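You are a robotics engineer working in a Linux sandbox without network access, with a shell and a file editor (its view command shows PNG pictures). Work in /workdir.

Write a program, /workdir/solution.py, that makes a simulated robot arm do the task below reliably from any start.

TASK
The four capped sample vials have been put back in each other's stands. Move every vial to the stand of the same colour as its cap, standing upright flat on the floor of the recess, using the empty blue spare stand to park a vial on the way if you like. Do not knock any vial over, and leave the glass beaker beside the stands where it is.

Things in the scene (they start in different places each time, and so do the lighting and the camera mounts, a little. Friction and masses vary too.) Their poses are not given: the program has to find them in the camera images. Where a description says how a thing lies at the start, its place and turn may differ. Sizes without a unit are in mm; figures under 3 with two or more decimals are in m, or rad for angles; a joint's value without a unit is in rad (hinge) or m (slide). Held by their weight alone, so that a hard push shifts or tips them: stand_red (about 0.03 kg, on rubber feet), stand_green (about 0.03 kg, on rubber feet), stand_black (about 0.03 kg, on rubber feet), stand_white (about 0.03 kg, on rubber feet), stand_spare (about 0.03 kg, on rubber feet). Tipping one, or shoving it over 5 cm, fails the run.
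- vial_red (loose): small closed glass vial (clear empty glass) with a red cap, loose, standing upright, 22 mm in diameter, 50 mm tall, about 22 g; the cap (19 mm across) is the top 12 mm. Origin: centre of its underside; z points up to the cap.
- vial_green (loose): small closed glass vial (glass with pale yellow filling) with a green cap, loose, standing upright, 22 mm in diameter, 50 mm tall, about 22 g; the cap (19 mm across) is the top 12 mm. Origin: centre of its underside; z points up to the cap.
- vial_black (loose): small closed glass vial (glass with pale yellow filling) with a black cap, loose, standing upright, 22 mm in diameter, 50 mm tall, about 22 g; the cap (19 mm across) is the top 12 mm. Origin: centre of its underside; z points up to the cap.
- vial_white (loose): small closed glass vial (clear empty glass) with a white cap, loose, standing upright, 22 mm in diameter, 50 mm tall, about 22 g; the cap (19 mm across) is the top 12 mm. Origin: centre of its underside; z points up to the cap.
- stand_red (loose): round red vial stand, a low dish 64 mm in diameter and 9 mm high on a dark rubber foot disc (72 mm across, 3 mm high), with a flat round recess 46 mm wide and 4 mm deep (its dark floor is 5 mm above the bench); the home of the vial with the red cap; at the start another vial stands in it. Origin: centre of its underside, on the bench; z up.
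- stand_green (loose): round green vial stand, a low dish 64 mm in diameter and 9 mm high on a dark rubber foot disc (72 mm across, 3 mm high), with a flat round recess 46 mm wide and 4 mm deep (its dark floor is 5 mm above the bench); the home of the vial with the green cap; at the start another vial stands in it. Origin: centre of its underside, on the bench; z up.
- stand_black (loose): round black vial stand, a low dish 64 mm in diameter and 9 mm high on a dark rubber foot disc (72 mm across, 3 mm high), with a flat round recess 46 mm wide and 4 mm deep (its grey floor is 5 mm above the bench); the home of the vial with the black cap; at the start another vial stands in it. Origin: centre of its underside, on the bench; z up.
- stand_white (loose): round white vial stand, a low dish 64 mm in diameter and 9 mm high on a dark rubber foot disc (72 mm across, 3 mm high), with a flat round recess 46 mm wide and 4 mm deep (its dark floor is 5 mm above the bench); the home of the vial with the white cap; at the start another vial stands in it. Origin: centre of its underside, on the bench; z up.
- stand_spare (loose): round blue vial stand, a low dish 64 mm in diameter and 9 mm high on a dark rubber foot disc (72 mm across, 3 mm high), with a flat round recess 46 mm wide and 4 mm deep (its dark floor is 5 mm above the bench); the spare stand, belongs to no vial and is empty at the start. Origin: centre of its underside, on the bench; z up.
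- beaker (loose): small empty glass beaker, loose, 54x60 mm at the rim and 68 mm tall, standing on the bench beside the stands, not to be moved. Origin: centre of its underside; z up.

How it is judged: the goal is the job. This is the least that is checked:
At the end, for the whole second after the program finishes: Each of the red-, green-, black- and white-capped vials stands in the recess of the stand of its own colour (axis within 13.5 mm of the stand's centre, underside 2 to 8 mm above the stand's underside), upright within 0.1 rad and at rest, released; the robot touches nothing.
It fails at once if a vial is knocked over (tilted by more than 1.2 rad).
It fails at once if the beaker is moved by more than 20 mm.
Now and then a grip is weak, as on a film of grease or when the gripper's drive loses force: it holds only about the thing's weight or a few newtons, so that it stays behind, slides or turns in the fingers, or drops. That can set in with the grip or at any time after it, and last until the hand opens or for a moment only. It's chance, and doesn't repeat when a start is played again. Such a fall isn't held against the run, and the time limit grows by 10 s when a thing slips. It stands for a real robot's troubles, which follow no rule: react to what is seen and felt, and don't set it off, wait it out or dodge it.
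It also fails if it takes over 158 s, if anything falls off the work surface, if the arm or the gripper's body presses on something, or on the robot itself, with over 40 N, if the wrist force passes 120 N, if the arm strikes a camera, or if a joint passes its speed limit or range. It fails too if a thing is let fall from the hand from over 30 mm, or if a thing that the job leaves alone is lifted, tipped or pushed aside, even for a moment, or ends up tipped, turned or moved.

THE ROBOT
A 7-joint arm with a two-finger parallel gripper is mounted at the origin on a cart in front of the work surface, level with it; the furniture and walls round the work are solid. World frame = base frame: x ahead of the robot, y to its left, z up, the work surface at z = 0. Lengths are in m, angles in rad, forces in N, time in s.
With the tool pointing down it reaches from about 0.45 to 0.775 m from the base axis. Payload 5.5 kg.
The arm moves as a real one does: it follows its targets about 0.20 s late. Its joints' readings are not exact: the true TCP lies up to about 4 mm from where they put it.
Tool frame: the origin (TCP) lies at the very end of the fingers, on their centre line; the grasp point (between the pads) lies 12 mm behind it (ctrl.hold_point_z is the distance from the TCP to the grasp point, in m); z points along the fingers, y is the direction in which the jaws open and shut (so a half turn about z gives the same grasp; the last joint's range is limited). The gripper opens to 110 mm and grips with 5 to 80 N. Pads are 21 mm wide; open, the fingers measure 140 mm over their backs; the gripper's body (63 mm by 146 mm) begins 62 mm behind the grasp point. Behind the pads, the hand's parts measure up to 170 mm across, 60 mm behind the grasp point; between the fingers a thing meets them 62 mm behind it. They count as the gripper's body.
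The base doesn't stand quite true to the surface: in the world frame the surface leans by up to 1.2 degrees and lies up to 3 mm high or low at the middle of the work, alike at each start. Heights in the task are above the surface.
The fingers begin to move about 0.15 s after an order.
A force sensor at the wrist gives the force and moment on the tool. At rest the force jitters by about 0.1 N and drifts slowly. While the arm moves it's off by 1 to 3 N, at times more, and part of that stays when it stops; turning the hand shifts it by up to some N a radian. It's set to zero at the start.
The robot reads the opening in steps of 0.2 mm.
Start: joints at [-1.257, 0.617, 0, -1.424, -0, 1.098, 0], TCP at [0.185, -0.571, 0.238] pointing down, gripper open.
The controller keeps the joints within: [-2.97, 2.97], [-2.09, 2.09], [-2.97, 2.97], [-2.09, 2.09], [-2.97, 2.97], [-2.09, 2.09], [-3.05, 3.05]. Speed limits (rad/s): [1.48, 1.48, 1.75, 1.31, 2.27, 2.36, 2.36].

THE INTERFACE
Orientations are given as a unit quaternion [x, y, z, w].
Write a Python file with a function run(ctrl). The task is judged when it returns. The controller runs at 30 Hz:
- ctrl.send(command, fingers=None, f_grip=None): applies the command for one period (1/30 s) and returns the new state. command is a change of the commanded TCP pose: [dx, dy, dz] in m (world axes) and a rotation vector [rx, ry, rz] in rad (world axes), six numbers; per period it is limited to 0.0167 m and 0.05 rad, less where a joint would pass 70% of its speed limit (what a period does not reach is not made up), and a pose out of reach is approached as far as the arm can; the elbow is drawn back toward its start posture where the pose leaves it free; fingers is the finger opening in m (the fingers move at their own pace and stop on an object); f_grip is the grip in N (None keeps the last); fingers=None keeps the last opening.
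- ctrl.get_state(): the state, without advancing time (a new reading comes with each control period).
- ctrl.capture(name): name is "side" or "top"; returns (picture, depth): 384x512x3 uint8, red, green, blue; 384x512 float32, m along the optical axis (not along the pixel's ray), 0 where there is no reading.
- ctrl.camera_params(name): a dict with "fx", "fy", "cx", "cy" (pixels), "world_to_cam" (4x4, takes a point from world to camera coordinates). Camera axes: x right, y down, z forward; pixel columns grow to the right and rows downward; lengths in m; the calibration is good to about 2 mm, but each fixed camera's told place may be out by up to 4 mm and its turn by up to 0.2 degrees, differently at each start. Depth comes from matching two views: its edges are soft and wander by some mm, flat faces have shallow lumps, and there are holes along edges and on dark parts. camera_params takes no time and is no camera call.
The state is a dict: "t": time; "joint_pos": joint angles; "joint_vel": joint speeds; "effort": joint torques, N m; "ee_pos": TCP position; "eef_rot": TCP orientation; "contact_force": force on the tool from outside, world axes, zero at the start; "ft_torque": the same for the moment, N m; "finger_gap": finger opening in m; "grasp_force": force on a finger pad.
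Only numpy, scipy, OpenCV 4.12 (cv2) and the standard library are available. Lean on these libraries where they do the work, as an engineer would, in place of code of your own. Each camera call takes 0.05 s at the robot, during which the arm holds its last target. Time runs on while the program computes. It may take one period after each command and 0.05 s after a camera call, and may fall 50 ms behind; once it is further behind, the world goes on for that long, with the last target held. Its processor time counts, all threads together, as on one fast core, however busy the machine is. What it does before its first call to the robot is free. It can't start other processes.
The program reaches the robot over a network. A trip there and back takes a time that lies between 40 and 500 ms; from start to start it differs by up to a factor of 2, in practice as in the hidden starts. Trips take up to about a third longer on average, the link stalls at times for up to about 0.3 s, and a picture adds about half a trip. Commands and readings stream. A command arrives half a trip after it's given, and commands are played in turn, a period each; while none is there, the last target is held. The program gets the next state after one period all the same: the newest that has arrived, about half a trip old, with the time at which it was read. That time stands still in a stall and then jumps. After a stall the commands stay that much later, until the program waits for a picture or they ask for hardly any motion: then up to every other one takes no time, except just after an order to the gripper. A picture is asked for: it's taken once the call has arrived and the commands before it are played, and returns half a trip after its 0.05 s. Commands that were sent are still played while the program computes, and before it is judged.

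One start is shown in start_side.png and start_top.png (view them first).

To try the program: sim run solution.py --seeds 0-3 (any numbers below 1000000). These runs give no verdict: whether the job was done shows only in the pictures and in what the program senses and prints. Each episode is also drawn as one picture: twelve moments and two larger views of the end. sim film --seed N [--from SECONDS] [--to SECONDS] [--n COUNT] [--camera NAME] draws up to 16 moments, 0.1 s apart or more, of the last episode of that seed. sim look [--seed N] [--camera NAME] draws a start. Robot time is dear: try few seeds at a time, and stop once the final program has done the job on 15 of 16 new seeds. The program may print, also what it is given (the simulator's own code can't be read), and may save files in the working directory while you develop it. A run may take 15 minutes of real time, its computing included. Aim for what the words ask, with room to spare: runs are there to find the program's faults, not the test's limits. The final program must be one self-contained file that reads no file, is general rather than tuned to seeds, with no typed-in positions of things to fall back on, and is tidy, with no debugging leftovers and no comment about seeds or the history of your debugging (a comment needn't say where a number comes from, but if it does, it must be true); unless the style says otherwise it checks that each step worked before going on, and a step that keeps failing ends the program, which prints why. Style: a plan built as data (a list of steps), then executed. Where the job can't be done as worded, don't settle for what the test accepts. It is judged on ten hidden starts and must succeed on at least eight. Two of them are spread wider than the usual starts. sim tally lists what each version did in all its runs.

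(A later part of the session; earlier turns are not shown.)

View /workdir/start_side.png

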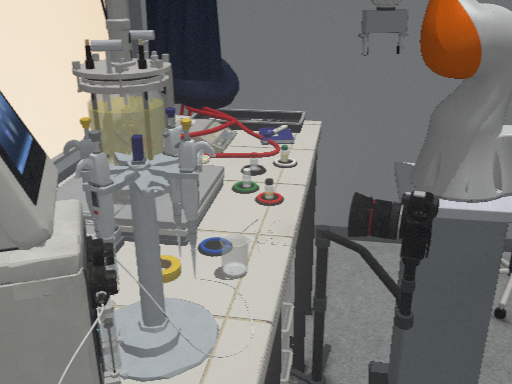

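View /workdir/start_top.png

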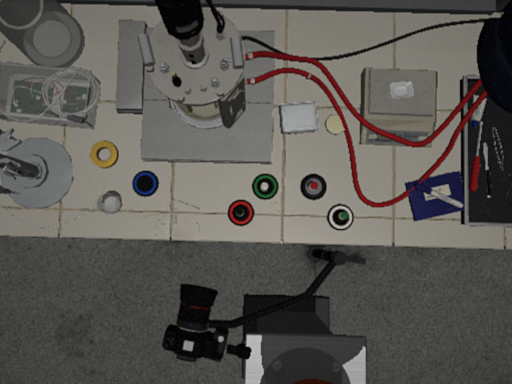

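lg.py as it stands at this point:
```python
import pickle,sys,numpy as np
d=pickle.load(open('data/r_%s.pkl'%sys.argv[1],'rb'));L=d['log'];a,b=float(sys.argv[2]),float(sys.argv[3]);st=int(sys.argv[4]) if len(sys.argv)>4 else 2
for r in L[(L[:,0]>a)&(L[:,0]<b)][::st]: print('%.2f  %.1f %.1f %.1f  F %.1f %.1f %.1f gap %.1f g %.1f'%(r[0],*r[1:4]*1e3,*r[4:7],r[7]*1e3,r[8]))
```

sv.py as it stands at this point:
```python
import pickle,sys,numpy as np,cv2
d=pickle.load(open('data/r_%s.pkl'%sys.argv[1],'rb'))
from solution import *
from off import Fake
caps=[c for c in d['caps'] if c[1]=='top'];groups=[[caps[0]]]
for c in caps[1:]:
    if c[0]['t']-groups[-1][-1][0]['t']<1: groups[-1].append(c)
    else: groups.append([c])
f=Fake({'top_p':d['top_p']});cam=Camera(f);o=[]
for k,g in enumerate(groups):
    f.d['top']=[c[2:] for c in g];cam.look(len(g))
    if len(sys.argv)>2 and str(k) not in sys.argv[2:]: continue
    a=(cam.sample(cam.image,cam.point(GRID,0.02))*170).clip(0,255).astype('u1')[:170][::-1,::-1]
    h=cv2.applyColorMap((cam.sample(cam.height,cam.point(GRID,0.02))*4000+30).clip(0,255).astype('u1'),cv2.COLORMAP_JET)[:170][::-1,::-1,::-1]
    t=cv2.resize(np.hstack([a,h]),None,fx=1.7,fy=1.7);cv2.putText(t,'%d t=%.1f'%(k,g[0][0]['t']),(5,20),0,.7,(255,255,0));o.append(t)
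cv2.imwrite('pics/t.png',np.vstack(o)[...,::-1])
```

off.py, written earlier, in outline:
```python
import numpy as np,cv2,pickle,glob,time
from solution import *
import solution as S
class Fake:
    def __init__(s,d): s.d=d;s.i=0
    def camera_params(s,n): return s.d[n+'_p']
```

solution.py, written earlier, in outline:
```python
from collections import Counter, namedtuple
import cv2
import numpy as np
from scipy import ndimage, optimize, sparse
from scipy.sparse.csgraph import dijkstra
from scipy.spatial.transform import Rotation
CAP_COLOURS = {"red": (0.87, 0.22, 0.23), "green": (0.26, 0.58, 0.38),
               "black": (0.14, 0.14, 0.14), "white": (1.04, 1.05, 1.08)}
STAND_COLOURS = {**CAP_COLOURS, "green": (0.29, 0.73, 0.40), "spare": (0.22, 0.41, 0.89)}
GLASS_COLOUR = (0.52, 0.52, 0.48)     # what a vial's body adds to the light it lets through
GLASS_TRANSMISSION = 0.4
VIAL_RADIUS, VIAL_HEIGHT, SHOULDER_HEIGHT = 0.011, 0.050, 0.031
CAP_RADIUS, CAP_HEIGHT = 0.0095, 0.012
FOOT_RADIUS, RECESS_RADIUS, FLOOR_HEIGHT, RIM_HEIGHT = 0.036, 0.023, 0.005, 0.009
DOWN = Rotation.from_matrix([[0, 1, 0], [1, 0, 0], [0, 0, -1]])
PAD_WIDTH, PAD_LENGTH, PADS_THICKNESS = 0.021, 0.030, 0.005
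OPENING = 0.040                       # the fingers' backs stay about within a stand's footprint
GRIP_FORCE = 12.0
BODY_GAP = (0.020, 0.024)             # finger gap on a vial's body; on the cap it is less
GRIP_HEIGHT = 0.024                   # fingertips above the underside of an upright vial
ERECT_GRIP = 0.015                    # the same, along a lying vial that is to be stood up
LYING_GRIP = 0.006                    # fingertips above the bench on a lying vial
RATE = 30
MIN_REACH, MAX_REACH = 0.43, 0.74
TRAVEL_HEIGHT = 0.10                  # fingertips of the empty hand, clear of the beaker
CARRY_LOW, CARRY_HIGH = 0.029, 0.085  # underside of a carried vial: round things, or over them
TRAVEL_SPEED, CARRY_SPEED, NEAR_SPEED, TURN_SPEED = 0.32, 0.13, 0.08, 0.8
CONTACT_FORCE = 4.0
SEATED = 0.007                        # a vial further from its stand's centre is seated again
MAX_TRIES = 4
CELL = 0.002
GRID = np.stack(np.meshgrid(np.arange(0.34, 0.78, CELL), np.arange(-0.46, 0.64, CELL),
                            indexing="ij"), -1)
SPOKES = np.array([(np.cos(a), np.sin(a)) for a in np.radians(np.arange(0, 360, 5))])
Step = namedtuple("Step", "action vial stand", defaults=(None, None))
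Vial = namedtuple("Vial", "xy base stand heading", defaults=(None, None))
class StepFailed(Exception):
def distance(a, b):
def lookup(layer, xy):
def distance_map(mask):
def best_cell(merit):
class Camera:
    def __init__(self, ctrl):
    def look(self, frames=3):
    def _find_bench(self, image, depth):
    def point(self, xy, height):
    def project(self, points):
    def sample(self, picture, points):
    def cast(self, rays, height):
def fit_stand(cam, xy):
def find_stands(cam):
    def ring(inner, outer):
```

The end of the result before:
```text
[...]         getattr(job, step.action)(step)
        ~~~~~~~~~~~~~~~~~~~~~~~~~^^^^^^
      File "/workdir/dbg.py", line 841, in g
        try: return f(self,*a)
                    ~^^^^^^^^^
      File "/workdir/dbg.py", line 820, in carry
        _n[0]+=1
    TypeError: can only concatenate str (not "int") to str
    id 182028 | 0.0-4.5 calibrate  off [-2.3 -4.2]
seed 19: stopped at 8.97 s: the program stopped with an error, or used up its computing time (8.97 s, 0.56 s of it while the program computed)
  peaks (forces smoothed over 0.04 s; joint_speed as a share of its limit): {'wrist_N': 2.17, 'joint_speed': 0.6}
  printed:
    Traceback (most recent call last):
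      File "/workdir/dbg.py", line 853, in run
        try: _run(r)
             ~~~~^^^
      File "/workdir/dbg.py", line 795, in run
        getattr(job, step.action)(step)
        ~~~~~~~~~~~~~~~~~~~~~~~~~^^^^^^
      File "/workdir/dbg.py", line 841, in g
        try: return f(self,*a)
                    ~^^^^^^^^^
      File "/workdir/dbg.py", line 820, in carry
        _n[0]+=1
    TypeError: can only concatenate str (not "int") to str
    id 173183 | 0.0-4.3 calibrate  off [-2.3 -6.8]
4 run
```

```bash
cd /workdir; sed -i 's/_n\b/_cnt/g' tail_drop.py; cat solution.py tail_drop.py tail_dbg.py > dbg.py; printf "VERBOSE=0\nWHICH=(1,3,5,7)\nLENS=(1,2,3,8)\n" >> dbg.py; sim run dbg.py --seeds 16-19 | grep -v drawn
```

```text
seed 16: stopped at 142.75 s: the arm or the gripper's body pressed on something with over 40 N (arm wrist1 on pipette_2_c5) (142.75 s, 4.01 s of it while the program computed)
  peaks (forces smoothed over 0.04 s; joint_speed as a share of its limit): {'wrist_N': 25.64, 'joint_speed': 0.7}
  printed:
      inject len 3 at [0.47  0.412 0.05 ] 12.6
    17.9 s: 'carry white spare' failed: the vial slid in the fingers
    43.3 s: 'pick white white' failed: no firm grip on the vial's body (gap 0.4 mm)
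    54.4 s: 'lay_out white' failed: no firm grip on the lying vial (gap 21.6 mm)
      inject len 2 at [0.486 0.248 0.052] 93.2
    96.3 s: 'place white white' failed: the vial touched down 14 mm early
      inject len 3 at [0.474 0.28  0.052] 118.2
    118.8 s: 'carry green spare' failed: the vial dropped
    id 168482 | 0.0-4.5 calibrate  off [0.8 3.3] | 12.9-17.9 rescue ('white',)  | 31.6-34.9 check red red off [2.2 3.3] err [-3.   0.2] | 46.3-54.4 lay_out white  | 57.4-71.4 lay_out white  | 71.4-86.2 erect white  | 107.9-110.5 check white white off [2.6 3.3] err [-0.8 -0.3] | 118.6-118.8 rescue ('green',)  | 121.5-136.5 lay_out green  | 136.5-142.7 erect green 
seed 17: stopped at 168.01 s: out of time (168.01 s, 4.06 s of it while the program computed)
  peaks (forces smoothed over 0.04 s; joint_speed as a share of its limit): {'wrist_N': 24.2, 'joint_speed': 0.69}
  printed:
      inject len 1 at [0.542 0.125 0.053] 10.8
    14.8 s: 'place red spare' failed: the vial touched down 4 mm early
      inject len 2 at [0.448 0.276 0.053] 36.3
    41.9 s: 'carry green green' failed: the vial slid in the fingers
      inject len 8 at [0.504 0.413 0.051] 66.4
    67.1 s: 'carry white white' failed: the vial dropped
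      inject len 8 at [0.564 0.194 0.052] 121.9
    122.6 s: 'carry red red' failed: the vial dropped
    id 178063 | 0.0-4.4 calibrate  off [ 2.3 -3. ] | 26.9-29.7 check black black off [ 3.2 -3. ] err [-1.9  0.6] | 36.7-41.9 rescue ('green',)  | 56.4-58.7 check green green off [ 3.7 -3. ] err [-0.9  0.8] | 66.9-67.1 rescue ('white',)  | 70.2-85.1 lay_out white  | 85.1-98.4 erect white  | 109.0-112.0 check white white off [ 4.3 -3. ] err [-1.2 -1.9] | 122.4-122.6 rescue ('red',)  | 125.5-141.3 lay_out red  | 141.3-156.0 erect red  | 166.6-168.0 check red red off [ 4.3 -3. ] err [-28.6 -61.6]
seed 18: ran (129.98 s, 3.77 s of it while the program computed)
  peaks (forces smoothed over 0.04 s; joint_speed as a share of its limit): {'wrist_N': 21.37, 'joint_speed': 0.52}
  printed:
      inject len 1 at [ 0.518 -0.01   0.054] 10.1
    15.6 s: 'carry white spare' failed: the grip has gone weak
    32.5 s: 'carry red red' failed: the grip has gone weak
      inject len 8 at [ 0.514 -0.007  0.053] 40.2
    42.3 s: 'carry red red' failed: the vial slid in the fingers
      inject len 2 at [ 0.514 -0.113  0.055] 61.1
    65.0 s: 'carry black black' failed: the vial slid in the fingers
      inject len 2 at [0.477 0.411 0.052] 89.3
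    92.1 s: 'carry green green' failed: the vial slid in the fingers
    127.9 s: every vial is in its own stand; mm off centre: red 2.5, green 1.1, black 4.2, white 2.4
    id 182028 | 0.0-4.5 calibrate  off [-2.3 -4.2] | 11.0-15.6 rescue ('white',)  | 27.8-32.5 rescue ('red',)  | 40.8-42.3 rescue ('red',)  | 53.0-55.3 check red red off [-1.4 -4.2] err [-1.8  0.1] | 61.4-65.0 rescue ('black',)  | 79.1-82.3 check black black off [-0.5 -4.2] err [-1.8 -3.8] | 89.7-92.1 rescue ('green',)  | 110.2-112.4 check green green off [-0.7 -4.2] err [0.2 1.1] | 124.4-127.9 check white white off [ 0.2 -4.2] err [-1.9 -1.4]
seed 19: stopped at 22.68 s: the force at the wrist passed 120 N (22.68 s, 1.15 s of it while the program computed)
  peaks (forces smoothed over 0.04 s; joint_speed as a share of its limit): {'wrist_N': 130.45, 'joint_speed': 0.6}
  printed:
      inject len 3 at [0.49  0.155 0.053] 10.1
    15.9 s: 'carry red spare' failed: the vial slid in the fingers
    id 173183 | 0.0-4.3 calibrate  off [-2.4 -6.4] | 10.5-15.9 rescue ('red',)  | 18.5-22.6 lay_out red 
4 run
```

```bash
cd /workdir; python3 lg.py 173183 10 16 4; echo; python3 lg.py 173183 21.3 23 2; echo; python3 lg.py 168482 12.5 18 4; echo;  python3 lg.py 178063 66.3 67.6 1; echo; python3 lg.py 168482 140 143 8;  python3 lg.py 168482 52 54.5 3; python3 sv.py 173183 2; cp pics/t.png pics/s.png; python3 sv.py 168482 2 3 4 5 8 9
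```

View /workdir/pics/s.png

View /workdir/pics/t.png

```text
10.03  489.6 144.2 53.0  F -0.0 -0.2 -0.5 gap 21.4 g 3.4
10.17  489.6 146.5 53.1  F -0.2 -1.2 -0.4 gap 20.9 g 12.0
10.30  489.7 154.9 53.1  F -0.3 -1.3 -0.2 gap 21.3 g 2.2
10.43  488.9 168.8 53.1  F 0.8 -0.9 -0.4 gap 18.5 g 12.1
10.57  484.7 183.9 53.0  F -0.1 1.1 -0.0 gap 18.5 g 12.0
10.69  480.3 193.4 53.0  F -0.6 0.9 -0.4 gap 18.5 g 12.0
10.83  478.4 197.2 53.0  F -0.1 0.5 -0.5 gap 18.5 g 12.0
10.97  477.8 198.2 53.0  F -0.2 -0.1 -0.4 gap 18.5 g 12.0
11.10  477.7 198.5 54.3  F -0.1 -0.1 -0.6 gap 18.5 g 12.0
11.23  477.7 198.6 57.3  F 0.2 -0.0 -0.0 gap 18.5 g 12.0
11.37  477.7 198.6 59.6  F 0.0 0.2 -0.4 gap 18.5 g 12.0
11.50  477.7 198.6 60.5  F -0.0 0.1 -0.4 gap 18.5 g 12.0
11.63  479.0 198.4 60.7  F -0.3 0.3 -0.2 gap 18.5 g 12.0
11.76  483.0 197.7 60.8  F 0.4 -0.1 -0.7 gap 18.5 g 12.0
11.90  488.8 196.6 60.8  F 0.2 0.1 -0.6 gap 18.5 g 12.0
12.03  492.0 196.0 60.9  F 0.3 -0.0 -0.9 gap 18.5 g 12.0
12.17  493.1 195.7 60.8  F 0.1 -0.1 -0.2 gap 18.5 g 12.0
12.30  493.5 195.7 60.9  F 0.1 -0.1 -0.2 gap 18.5 g 12.0
12.43  493.6 195.7 60.8  F 0.0 0.2 -0.4 gap 18.5 g 12.0
12.57  493.7 195.7 59.8  F 0.2 -0.1 0.0 gap 18.5 g 12.0
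12.70  493.6 195.7 56.9  F 0.1 -0.1 -0.4 gap 18.5 g 12.0
12.83  493.6 195.6 54.4  F 0.2 0.0 -0.4 gap 18.5 g 12.0
12.97  493.6 195.6 53.3  F 0.2 0.3 -0.3 gap 18.5 g 12.0
13.10  493.6 195.6 52.8  F 0.0 0.4 -0.5 gap 18.5 g 12.0
13.23  493.6 195.6 52.2  F 0.1 0.1 -0.1 gap 18.5 g 12.0
13.37  493.6 195.6 51.6  F 0.1 0.1 -0.3 gap 18.5 g 12.0
13.50  493.6 195.6 51.0  F 0.2 0.0 -0.2 gap 18.5 g 12.0
13.63  493.6 195.6 50.3  F -0.1 0.0 -0.3 gap 18.5 g 12.0
13.76  493.6 195.6 49.8  F -0.0 0.0 -0.4 gap 18.5 g 12.0
13.90  493.6 195.6 49.1  F -0.1 0.1 -0.4 gap 18.5 g 12.0
14.03  493.6 195.6 48.5  F -0.1 0.2 -0.2 gap 18.5 g 12.0
14.16  493.6 195.6 48.0  F 0.1 0.2 -0.3 gap 18.5 g 12.0
14.30  493.7 195.7 47.4  F 0.2 0.4 0.5 gap 18.5 g 12.0
14.43  493.6 195.7 46.8  F 0.0 0.1 -0.2 gap 18.5 g 12.0
14.57  493.6 195.7 46.2  F 0.1 0.2 -0.4 gap 18.5 g 12.0
14.70  493.6 195.7 45.6  F 0.1 0.1 -0.3 gap 18.5 g 12.0
14.83  493.6 195.7 45.0  F 0.1 0.2 -0.1 gap 18.5 g 12.0
14.97  493.6 195.7 44.4  F 0.0 0.4 -0.2 gap 18.5 g 12.0
15.10  493.6 195.7 43.8  F 0.4 0.6 1.3 gap 18.5 g 12.0
15.23  493.7 195.8 43.3  F 0.1 1.5 4.1 gap 18.5 g 12.0
15.37  493.8 195.9 43.0  F -0.1 2.1 7.1 gap 18.5 g 12.1
15.50  493.7 195.8 43.3  F 0.0 1.3 3.3 gap 18.5 g 12.0
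15.63  493.7 195.7 43.4  F 0.1 -0.0 -0.2 gap 22.2 g 0.0
15.77  493.6 195.6 43.4  F 0.4 0.0 -0.1 gap 31.2 g 0.0
15.90  493.6 195.6 43.4  F 0.1 -0.0 -0.2 gap 39.0 g 0.0

21.31  579.5 150.4 100.9  F 0.9 1.3 -0.2 gap 40.0 g 0.0
21.38  582.3 158.5 100.2  F 0.6 0.7 -0.7 gap 40.0 g 0.0
21.44  583.9 163.4 99.8  F 0.1 0.6 -0.6 gap 40.0 g 0.0
21.51  584.8 166.1 99.5  F 0.3 0.4 -0.2 gap 40.0 g 0.0
21.57  585.3 167.5 99.4  F 0.1 0.1 -0.3 gap 40.0 g 0.0
21.64  585.6 168.3 99.3  F 0.3 -0.0 -0.1 gap 40.0 g 0.0
21.71  585.8 168.8 99.3  F 0.2 -0.1 -0.3 gap 40.0 g 0.0
21.77  585.8 168.9 99.3  F 0.2 -0.2 -0.3 gap 40.0 g 0.0
21.84  585.9 169.1 99.1  F 0.1 -0.2 -0.1 gap 40.0 g 0.0
21.91  585.9 169.2 98.4  F 0.3 -0.4 0.4 gap 40.0 g 0.0
21.98  586.0 169.2 96.9  F 0.4 -0.6 0.7 gap 40.0 g 0.0
22.04  586.0 169.3 94.4  F -0.1 0.0 0.9 gap 40.0 g 0.0
22.11  586.0 169.3 90.8  F 0.3 0.1 -0.3 gap 40.0 g 0.0
22.18  586.0 169.3 86.6  F 0.7 -0.6 -0.0 gap 40.0 g 0.0
22.24  586.0 169.3 81.9  F 0.1 0.6 -0.2 gap 40.0 g 0.0
22.31  586.0 169.3 77.0  F 0.1 0.6 -0.3 gap 40.0 g 0.0
22.38  586.0 169.3 72.0  F 0.6 -0.3 0.2 gap 40.0 g 0.0
22.44  586.0 169.3 66.9  F 0.1 -0.5 -0.0 gap 40.0 g 0.0
22.50  586.0 169.3 62.4  F 0.1 0.1 -0.1 gap 40.0 g 0.0
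22.57  586.0 169.3 56.6  F 0.1 0.4 -0.2 gap 40.0 g 0.0
22.64  586.0 169.3 51.8  F -31.1 -15.3 109.5 gap 39.6 g 51.5

12.52  459.4 435.1 50.1  F -0.6 0.2 0.1 gap 21.4 g 12.0
12.65  465.0 425.1 50.1  F -0.4 0.3 -0.7 gap 21.4 g 12.0
12.78  469.5 410.8 50.3  F 0.4 0.0 -0.5 gap 22.6 g 0.0
12.92  471.8 394.6 50.4  F -0.7 1.1 -0.9 gap 17.9 g 12.0
13.05  472.7 378.6 50.6  F -0.5 -1.1 -0.5 gap 17.9 g 12.0
13.18  472.9 369.8 50.7  F -0.3 -0.6 0.2 gap 17.9 g 12.0
13.32  472.8 366.8 50.8  F -0.4 0.0 0.1 gap 17.9 g 12.0
13.45  472.8 365.9 51.1  F -0.4 0.3 0.1 gap 17.9 g 12.0
13.58  472.7 365.7 53.2  F 0.0 -0.3 0.0 gap 17.9 g 12.0
13.72  472.8 365.6 56.3  F -0.5 -0.2 0.1 gap 17.9 g 12.0
13.85  472.8 365.6 58.1  F -0.3 -0.0 -0.2 gap 17.9 g 12.0
13.98  472.8 365.4 58.7  F -0.5 0.4 -0.2 gap 17.9 g 12.0
14.12  472.9 363.2 58.9  F -0.6 0.2 -0.3 gap 17.9 g 12.0
14.25  473.5 357.1 59.0  F -0.2 0.4 0.1 gap 17.9 g 12.0
14.38  474.1 349.4 59.0  F -0.6 0.1 -0.5 gap 17.9 g 12.0
14.52  474.6 344.6 59.0  F -0.5 0.0 0.0 gap 17.9 g 12.0
14.65  474.7 342.7 59.0  F -0.4 -0.1 -0.1 gap 17.9 g 12.0
14.78  474.7 342.2 59.0  F -0.4 0.1 -0.3 gap 17.9 g 12.0
14.92  474.7 342.0 58.5  F -0.5 -0.2 -0.0 gap 17.9 g 12.0
15.05  474.7 342.0 57.9  F -0.4 -0.0 -0.1 gap 17.9 g 12.0
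15.18  474.7 342.0 57.3  F -0.4 0.1 -0.1 gap 17.9 g 12.0
15.32  474.7 342.0 56.7  F -0.2 0.1 -0.1 gap 17.9 g 12.0
15.45  474.7 342.0 56.1  F -0.3 -0.1 -0.3 gap 17.9 g 12.0
15.58  474.7 342.0 55.5  F -0.4 -0.0 -0.0 gap 17.9 g 12.0
15.72  474.7 342.0 54.9  F -0.4 -0.1 -0.1 gap 17.9 g 12.0
15.85  474.7 342.0 54.3  F -0.5 0.1 -0.2 gap 17.9 g 12.0
15.98  474.7 342.0 53.7  F -0.3 -0.2 -0.1 gap 17.9 g 12.0
16.12  474.7 342.0 53.1  F -0.3 0.0 -0.0 gap 17.9 g 12.0
16.25  474.7 342.0 52.5  F -0.4 -0.0 -0.0 gap 17.9 g 12.0
16.38  474.7 342.0 51.9  F -0.1 0.1 -0.0 gap 17.9 g 12.0
16.52  474.7 342.0 51.3  F -0.3 -0.0 -0.1 gap 17.9 g 12.0
16.65  474.7 342.0 50.7  F -0.2 0.1 -0.2 gap 17.9 g 12.0
16.78  474.7 342.0 50.1  F -0.4 0.0 -0.1 gap 17.9 g 12.0
16.92  474.7 342.0 49.5  F -0.3 -0.1 0.0 gap 17.9 g 12.0
17.05  474.7 342.0 48.9  F -0.4 0.0 -0.0 gap 17.9 g 12.0
17.18  474.7 342.0 48.4  F -0.7 -0.1 3.2 gap 17.9 g 12.0
17.32  474.8 342.1 48.0  F -1.2 -0.3 9.8 gap 17.9 g 12.0
17.45  474.8 342.1 48.2  F -0.7 0.0 4.4 gap 17.9 g 12.0
17.58  474.7 342.0 48.4  F -0.3 0.2 0.2 gap 19.9 g 0.0
17.72  474.7 342.0 48.4  F -0.3 0.0 0.2 gap 28.7 g 0.0
17.85  474.7 342.0 48.4  F -0.3 0.0 0.1 gap 38.0 g 0.0
17.98  474.7 342.0 48.4  F -0.3 0.0 0.1 gap 40.0 g 0.0

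66.33  503.2 444.4 50.8  F -0.6 0.5 0.3 gap 21.4 g 12.0
66.36  503.3 441.4 50.9  F 0.0 1.0 0.0 gap 21.4 g 12.0
66.39  503.4 438.2 50.9  F -0.5 0.9 0.1 gap 21.4 g 12.0
66.42  503.6 434.6 50.9  F -0.3 0.5 -0.1 gap 21.4 g 12.0
66.46  503.6 430.9 50.9  F -0.4 0.9 -0.1 gap 21.4 g 12.0
66.49  503.7 427.0 51.0  F 0.9 1.0 -0.7 gap 21.4 g 12.0
66.53  503.7 423.0 51.0  F 0.9 0.7 -0.3 gap 21.4 g 12.0
66.56  503.6 419.0 51.0  F 1.1 0.8 -0.0 gap 21.4 g 12.0
66.59  503.4 414.8 51.1  F 1.7 0.6 -0.3 gap 22.2 g 0.0
66.62  503.0 410.7 51.1  F 1.2 0.4 0.4 gap 22.8 g 0.0
66.66  502.4 406.6 51.2  F 0.9 0.2 0.5 gap 23.2 g 0.0
66.69  501.4 402.5 51.2  F 0.9 0.1 0.7 gap 23.4 g 0.0
66.72  500.2 398.6 51.2  F 0.7 0.0 0.3 gap 23.4 g 0.0
66.76  498.6 394.7 51.3  F 0.6 0.1 0.4 gap 23.4 g 0.0
66.79  496.9 390.9 51.3  F 0.9 0.1 -0.3 gap 23.4 g 0.0
66.83  495.1 387.1 51.4  F 0.6 0.4 -0.3 gap 23.4 g 0.0
66.86  493.3 383.3 51.4  F 0.2 0.3 -0.4 gap 20.5 g 0.0
66.89  491.5 379.4 51.5  F -0.2 0.6 0.3 gap 12.1 g 0.0
66.92  489.9 375.5 51.5  F -0.6 0.7 0.6 gap 6.0 g 0.0
66.96  488.6 371.5 51.6  F -0.4 0.0 -0.1 gap 2.9 g 0.0
66.99  487.5 367.5 51.6  F -1.0 0.0 0.3 gap 1.6 g 0.0
67.03  486.6 363.8 51.7  F -0.9 -0.6 0.5 gap 0.8 g 0.0
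67.06  486.0 360.4 51.7  F -0.6 -1.3 0.3 gap 0.4 g 0.0
67.09  485.4 357.7 51.7  F -0.4 -0.9 -0.2 gap 0.4 g 0.0
67.12  485.0 355.5 51.8  F -0.0 -0.6 0.1 gap 0.4 g 0.0
67.16  484.7 353.8 51.8  F 0.1 -0.8 0.4 gap 0.4 g 0.0
67.19  484.4 352.6 51.8  F 0.2 -0.5 0.2 gap 0.4 g 0.0
67.22  484.2 351.7 51.8  F 0.2 -0.4 0.1 gap 0.4 g 0.0
67.26  484.1 351.0 51.8  F 0.0 -0.3 0.3 gap 0.4 g 0.0
67.29  484.0 350.5 51.9  F 0.2 -0.3 0.2 gap 0.4 g 0.0
67.33  483.9 350.1 51.9  F 0.2 -0.2 0.1 gap 0.4 g 0.0
67.36  483.8 349.8 51.9  F 0.2 0.0 -0.1 gap 0.4 g 0.0
67.39  483.7 349.6 52.1  F 0.2 0.4 -0.0 gap 0.4 g 0.0
67.42  483.7 349.4 52.4  F 0.2 0.3 -0.5 gap 0.4 g 0.0
67.46  483.6 349.3 53.1  F 0.2 0.6 -1.0 gap 0.4 g 0.0
67.49  483.6 349.2 54.1  F 0.6 0.1 -0.8 gap 0.4 g 0.0
67.53  483.6 349.2 55.6  F 0.4 0.1 -1.4 gap 0.4 g 0.0
67.56  483.6 349.1 57.7  F 0.1 -0.2 -1.3 gap 0.4 g 0.0
67.59  483.6 349.1 60.3  F 0.3 -0.6 -0.9 gap 0.4 g 0.0

140.03  440.6 589.8 8.2  F -0.5 0.7 -0.4 gap 21.4 g 12.0
140.30  440.6 589.8 8.2  F -0.8 0.6 -0.5 gap 21.4 g 12.0
140.57  440.6 589.8 8.6  F -0.4 0.5 -1.2 gap 21.4 g 12.0
140.83  440.6 589.8 17.7  F -0.6 0.8 -0.5 gap 21.4 g 12.0
141.10  440.7 589.8 27.1  F -0.2 0.1 -0.4 gap 21.4 g 12.0
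141.37  440.5 589.4 27.7  F -0.5 -0.4 -0.8 gap 21.4 g 12.0
141.63  438.9 588.8 24.0  F -1.2 0.0 -0.7 gap 21.4 g 12.0
141.90  439.7 589.3 24.6  F -0.4 -0.6 0.2 gap 21.4 g 12.0
142.17  440.5 589.9 26.1  F -0.7 -0.2 0.3 gap 21.4 g 12.0
142.43  441.3 590.2 27.0  F -0.5 -0.6 -0.3 gap 21.4 g 12.0
142.70  441.9 590.5 27.6  F -0.5 -0.4 0.2 gap 21.4 g 12.0
52.02  457.1 310.4 16.9  F -0.5 0.2 0.3 gap 40.0 g 0.0
52.12  457.1 310.4 16.5  F -0.8 0.4 -0.1 gap 40.0 g 0.0
52.23  457.1 310.4 16.2  F -0.8 0.2 0.4 gap 40.0 g 0.0
52.33  457.1 310.4 15.8  F -0.5 0.4 0.1 gap 40.0 g 0.0
52.42  457.1 310.4 15.4  F -0.6 0.2 0.2 gap 40.0 g 0.0
52.52  457.1 310.4 15.0  F -0.6 0.2 0.0 gap 40.0 g 0.0
52.62  457.1 310.4 14.7  F -0.7 0.2 0.1 gap 40.0 g 0.0
52.73  457.1 310.4 14.3  F -0.6 0.2 0.1 gap 40.0 g 0.0
52.83  457.1 310.4 13.9  F -0.8 0.3 0.2 gap 40.0 g 0.0
52.92  457.1 310.4 13.7  F -0.7 0.1 0.1 gap 40.0 g 0.0
53.02  457.1 310.4 13.6  F -0.9 0.2 0.3 gap 40.0 g 0.0
53.12  457.1 310.4 13.7  F -0.8 0.1 0.2 gap 40.0 g 0.0
53.23  457.1 310.4 13.7  F -0.7 0.0 0.2 gap 37.0 g 0.0
53.33  457.1 310.4 13.7  F -0.7 0.2 -0.0 gap 31.6 g 0.0
53.42  457.1 310.4 13.7  F -0.7 0.2 0.2 gap 25.9 g 0.0
53.52  457.1 310.4 13.7  F -0.7 0.1 0.4 gap 21.4 g 12.0
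53.62  457.1 310.4 13.7  F -0.8 0.1 0.1 gap 21.4 g 12.0
53.73  457.1 310.4 13.7  F -0.6 0.1 0.1 gap 21.6 g 1.1
53.83  457.1 310.4 13.7  F -0.8 0.3 0.2 gap 21.6 g 0.5
53.92  457.1 310.4 13.7  F -0.9 0.2 0.2 gap 21.6 g 0.5
54.02  457.1 310.4 13.7  F -0.8 0.3 0.2 gap 21.6 g 0.5
54.12  457.1 310.4 13.7  F -0.8 0.0 0.1 gap 21.6 g 0.5
54.23  457.1 310.4 13.7  F -0.8 0.3 0.1 gap 23.6 g 0.0
54.33  457.1 310.4 13.7  F -0.8 0.2 0.2 gap 30.4 g 0.0
54.42  457.1 310.4 13.7  F -0.8 0.3 0.2 gap 37.8 g 0.0
```

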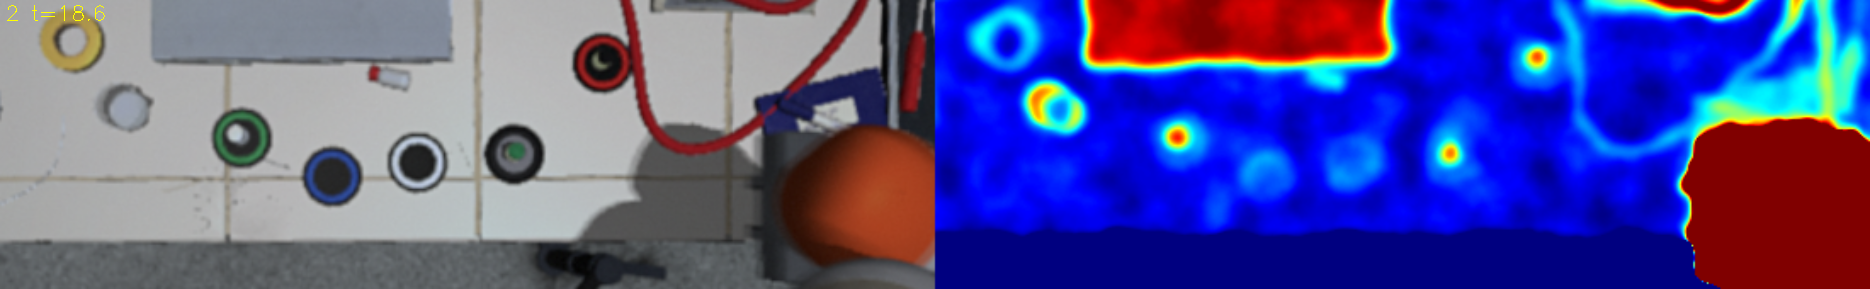

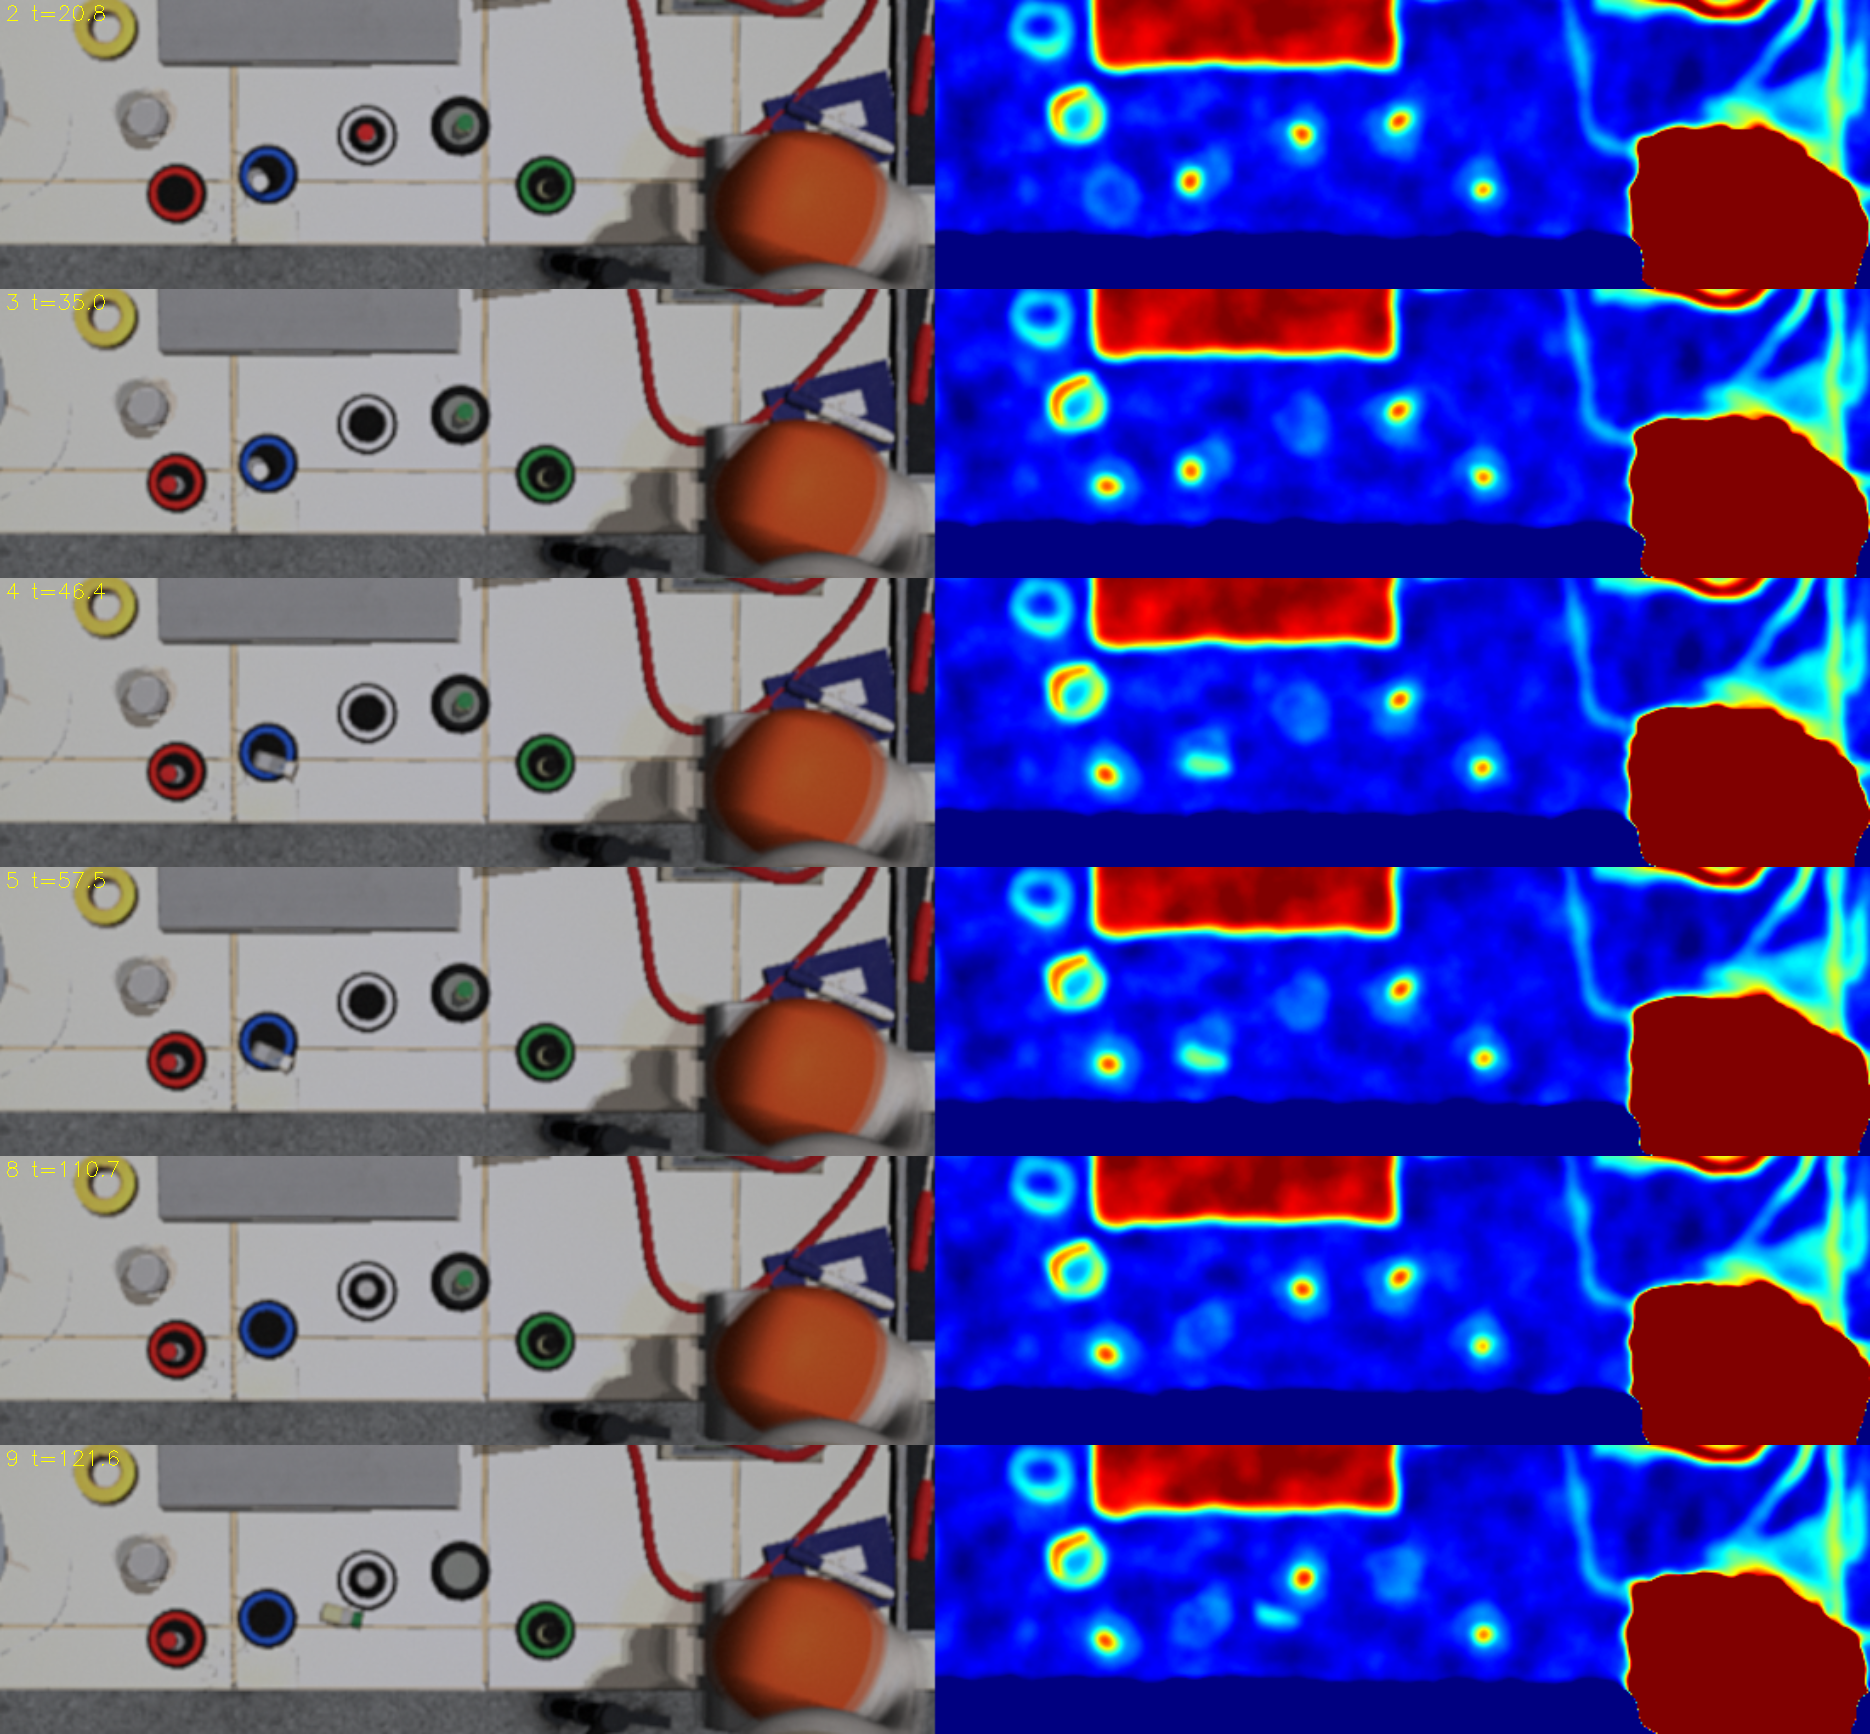

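```bash
cd /workdir; cat > st2.py <<'E'
import pickle,glob,numpy as np,cv2
from solution import *
from off import Fake
def bump(rise):
    labels,_=ndimage.label(rise>rise.max()/2);blob=labels==labels.flat[rise.argmax()]
    w=np.linalg.eigvalsh(np.cov(GRID[blob].T))**.5;return rise.max(),w[1],w[0],np.average(GRID[blob],0,rise[blob])
U=[]
for f in sorted(glob.glob('data/r_*.pkl')):
    d=pickle.load(open(f,'rb'));L=d['log']
    k=np.where((L[1:,8]<10)&(L[:-1,8]>11)&(L[1:,8]>0.05))[0]
    for i in k:
        j=i+1
        while j<len(L) and .05<L[j,8]<10:j+=1
        if j-i>2 or (j<len(L) and L[j,8]>10): print(f,'dip t=%.1f dur %.2f min %.1f gap %.1f->%.1f z %.0f'%(L[i,0],L[min(j,len(L)-1),0]-L[i,0],L[i+1:j,8].min(),L[i,7]*1e3,L[min(j+3,len(L)-1),7]*1e3,L[i,3]*1e3))
    caps=d['caps'];groups=[[caps[0]]]
    for c in caps[1:]:
        if c[0]['t']-groups[-1][-1][0]['t']<1: groups[-1].append(c)
        else: groups.append([c])
    F=Fake({'top_p':d['top_p']});cam=Camera(F)
    for n,g in enumerate(groups):
        if n==1: continue
        F.d['top']=[c[2:] for c in g];cam.look(3)
        if n==0: st=find_stands(cam);b=Bench(cam,st)
        H=cam.sample(cam.height,cam.point(GRID,.045));occ={}
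        for s,c in st.items():
            r=(H-.005)*(distance(GRID,c)<.034)
            if r.max()>.013:
                p,a,bb,m=bump(r)
                if p>.028 and p<.05: U.append((p,a,bb,distance(m,c)));occ[s]=Vial(c,0)
                else: print(f,n,s,'odd %.1f %.1f %.1f'%(p*1e3,a*1e3,bb*1e3))
        if len(occ)==3:
            level=cam.point(GRID,.02);ground=cam.sample(b.first_height,level).clip(0)
            for c in st.values(): ground[distance(GRID,c)<.036]=.005
            h=cam.sample(cam.height,level);rise=(h-ground)*(b.to_tall>.008)*(distance_map(h>.06)>.02)*(distance(GRID,0)<.74)
            for v in occ.values(): rise[distance(GRID,v.xy)<.03]=0
            rise[distance(GRID,best_cell(ndimage.gaussian_filter(rise,3)))>.04]=0
            p,a,bb,m=bump(rise);print(f,n,'   stray %.1f %.1f %.1f'%(p*1e3,a*1e3,bb*1e3),m.round(3))
U=np.array(U)*1e3;print(len(U),np.percentile(U,[0,1,50,99,100],axis=0).round(1))
E
python3 st2.py
```

```text
data/r_144532.pkl 2    stray 16.2 11.4 5.0 [ 0.54  -0.064]
data/r_144532.pkl 3    stray 40.0 6.2 5.2 [ 0.544 -0.065]
data/r_158671.pkl dip t=51.3 dur 0.53 min 1.2 gap 21.1->29.2 z 31
data/r_158671.pkl dip t=67.8 dur 0.50 min 1.8 gap 21.4->29.1 z 31
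data/r_162006.pkl dip t=8.4 dur 0.47 min 1.9 gap 21.3->27.3 z 31
data/r_162006.pkl dip t=24.3 dur 0.50 min 0.6 gap 21.4->29.8 z 29
data/r_168482.pkl dip t=53.7 dur 0.53 min 0.5 gap 21.3->28.1 z 14
data/r_168482.pkl 4 spare odd 18.7 9.0 6.1
data/r_168482.pkl 4    stray 22.4 13.6 5.8 [0.459 0.317]
data/r_168482.pkl 5 spare odd 20.1 8.7 6.0
data/r_168482.pkl 5    stray 22.9 13.9 6.1 [0.452 0.321]
data/r_168482.pkl 6    stray 38.3 6.5 5.1 [0.446 0.284]
data/r_168482.pkl 9    stray 16.3 12.5 5.3 [0.477 0.239]
data/r_170328.pkl dip t=77.7 dur 0.51 min 0.5 gap 21.3->30.6 z 28
data/r_171919.pkl dip t=20.4 dur 0.50 min 1.9 gap 21.4->29.4 z 31
data/r_171919.pkl dip t=85.0 dur 0.10 min 2.4 gap 21.4->21.3 z 46
data/r_173183.pkl dip t=10.0 dur 0.13 min 2.9 gap 21.3->20.9 z 53
data/r_173183.pkl 2    stray 17.4 11.5 5.0 [0.585 0.178]
data/r_174687.pkl dip t=8.6 dur 0.53 min 3.0 gap 21.3->29.6 z 30
data/r_175184.pkl dip t=76.2 dur 0.44 min 1.3 gap 21.3->28.1 z 30
data/r_175184.pkl 2    stray 16.4 11.9 5.0 [0.465 0.304]
data/r_175184.pkl 3    stray 37.8 5.9 4.8 [0.448 0.313]
data/r_178063.pkl dip t=81.1 dur 0.10 min 1.9 gap 21.4->21.4 z 99
data/r_178063.pkl dip t=116.4 dur 0.53 min 0.7 gap 21.3->29.4 z 31
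data/r_178063.pkl 6    stray 19.0 12.6 4.9 [0.48  0.354]
data/r_178063.pkl 7    stray 38.8 5.8 4.9 [0.482 0.353]
data/r_178063.pkl 9    stray 16.5 13.8 5.0 [0.561 0.253]
data/r_178063.pkl 10    stray 39.2 5.6 5.4 [0.465 0.392]
data/r_180933.pkl dip t=14.1 dur 0.10 min 2.2 gap 21.4->21.3 z 107
data/r_180933.pkl dip t=50.5 dur 0.63 min 1.6 gap 21.3->21.3 z 12
data/r_180933.pkl 2 spare odd 17.2 9.9 5.0
data/r_180933.pkl 2    stray 17.3 10.1 4.9 [0.541 0.355]
data/r_180933.pkl 3    stray 38.9 6.6 4.7 [0.512 0.307]
data/r_180944.pkl 2    stray 4.6 12.9 7.5 [ 0.698 -0.064]
data/r_182028.pkl dip t=10.5 dur 4.97 min 0.1 gap 21.1->30.6 z 54
data/r_182028.pkl dip t=27.3 dur 4.93 min 3.6 gap 21.3->28.1 z 53
data/r_182028.pkl 6    stray 36.6 5.5 4.5 [ 0.544 -0.081]
535 [[30.6  4.9  4.1  0.3]
 [33.   5.2  4.4  0.5]
 [37.9  6.2  5.3  3.9]
 [42.4  7.5  6.2  9.3]
 [43.   8.   6.5 10.3]]
```

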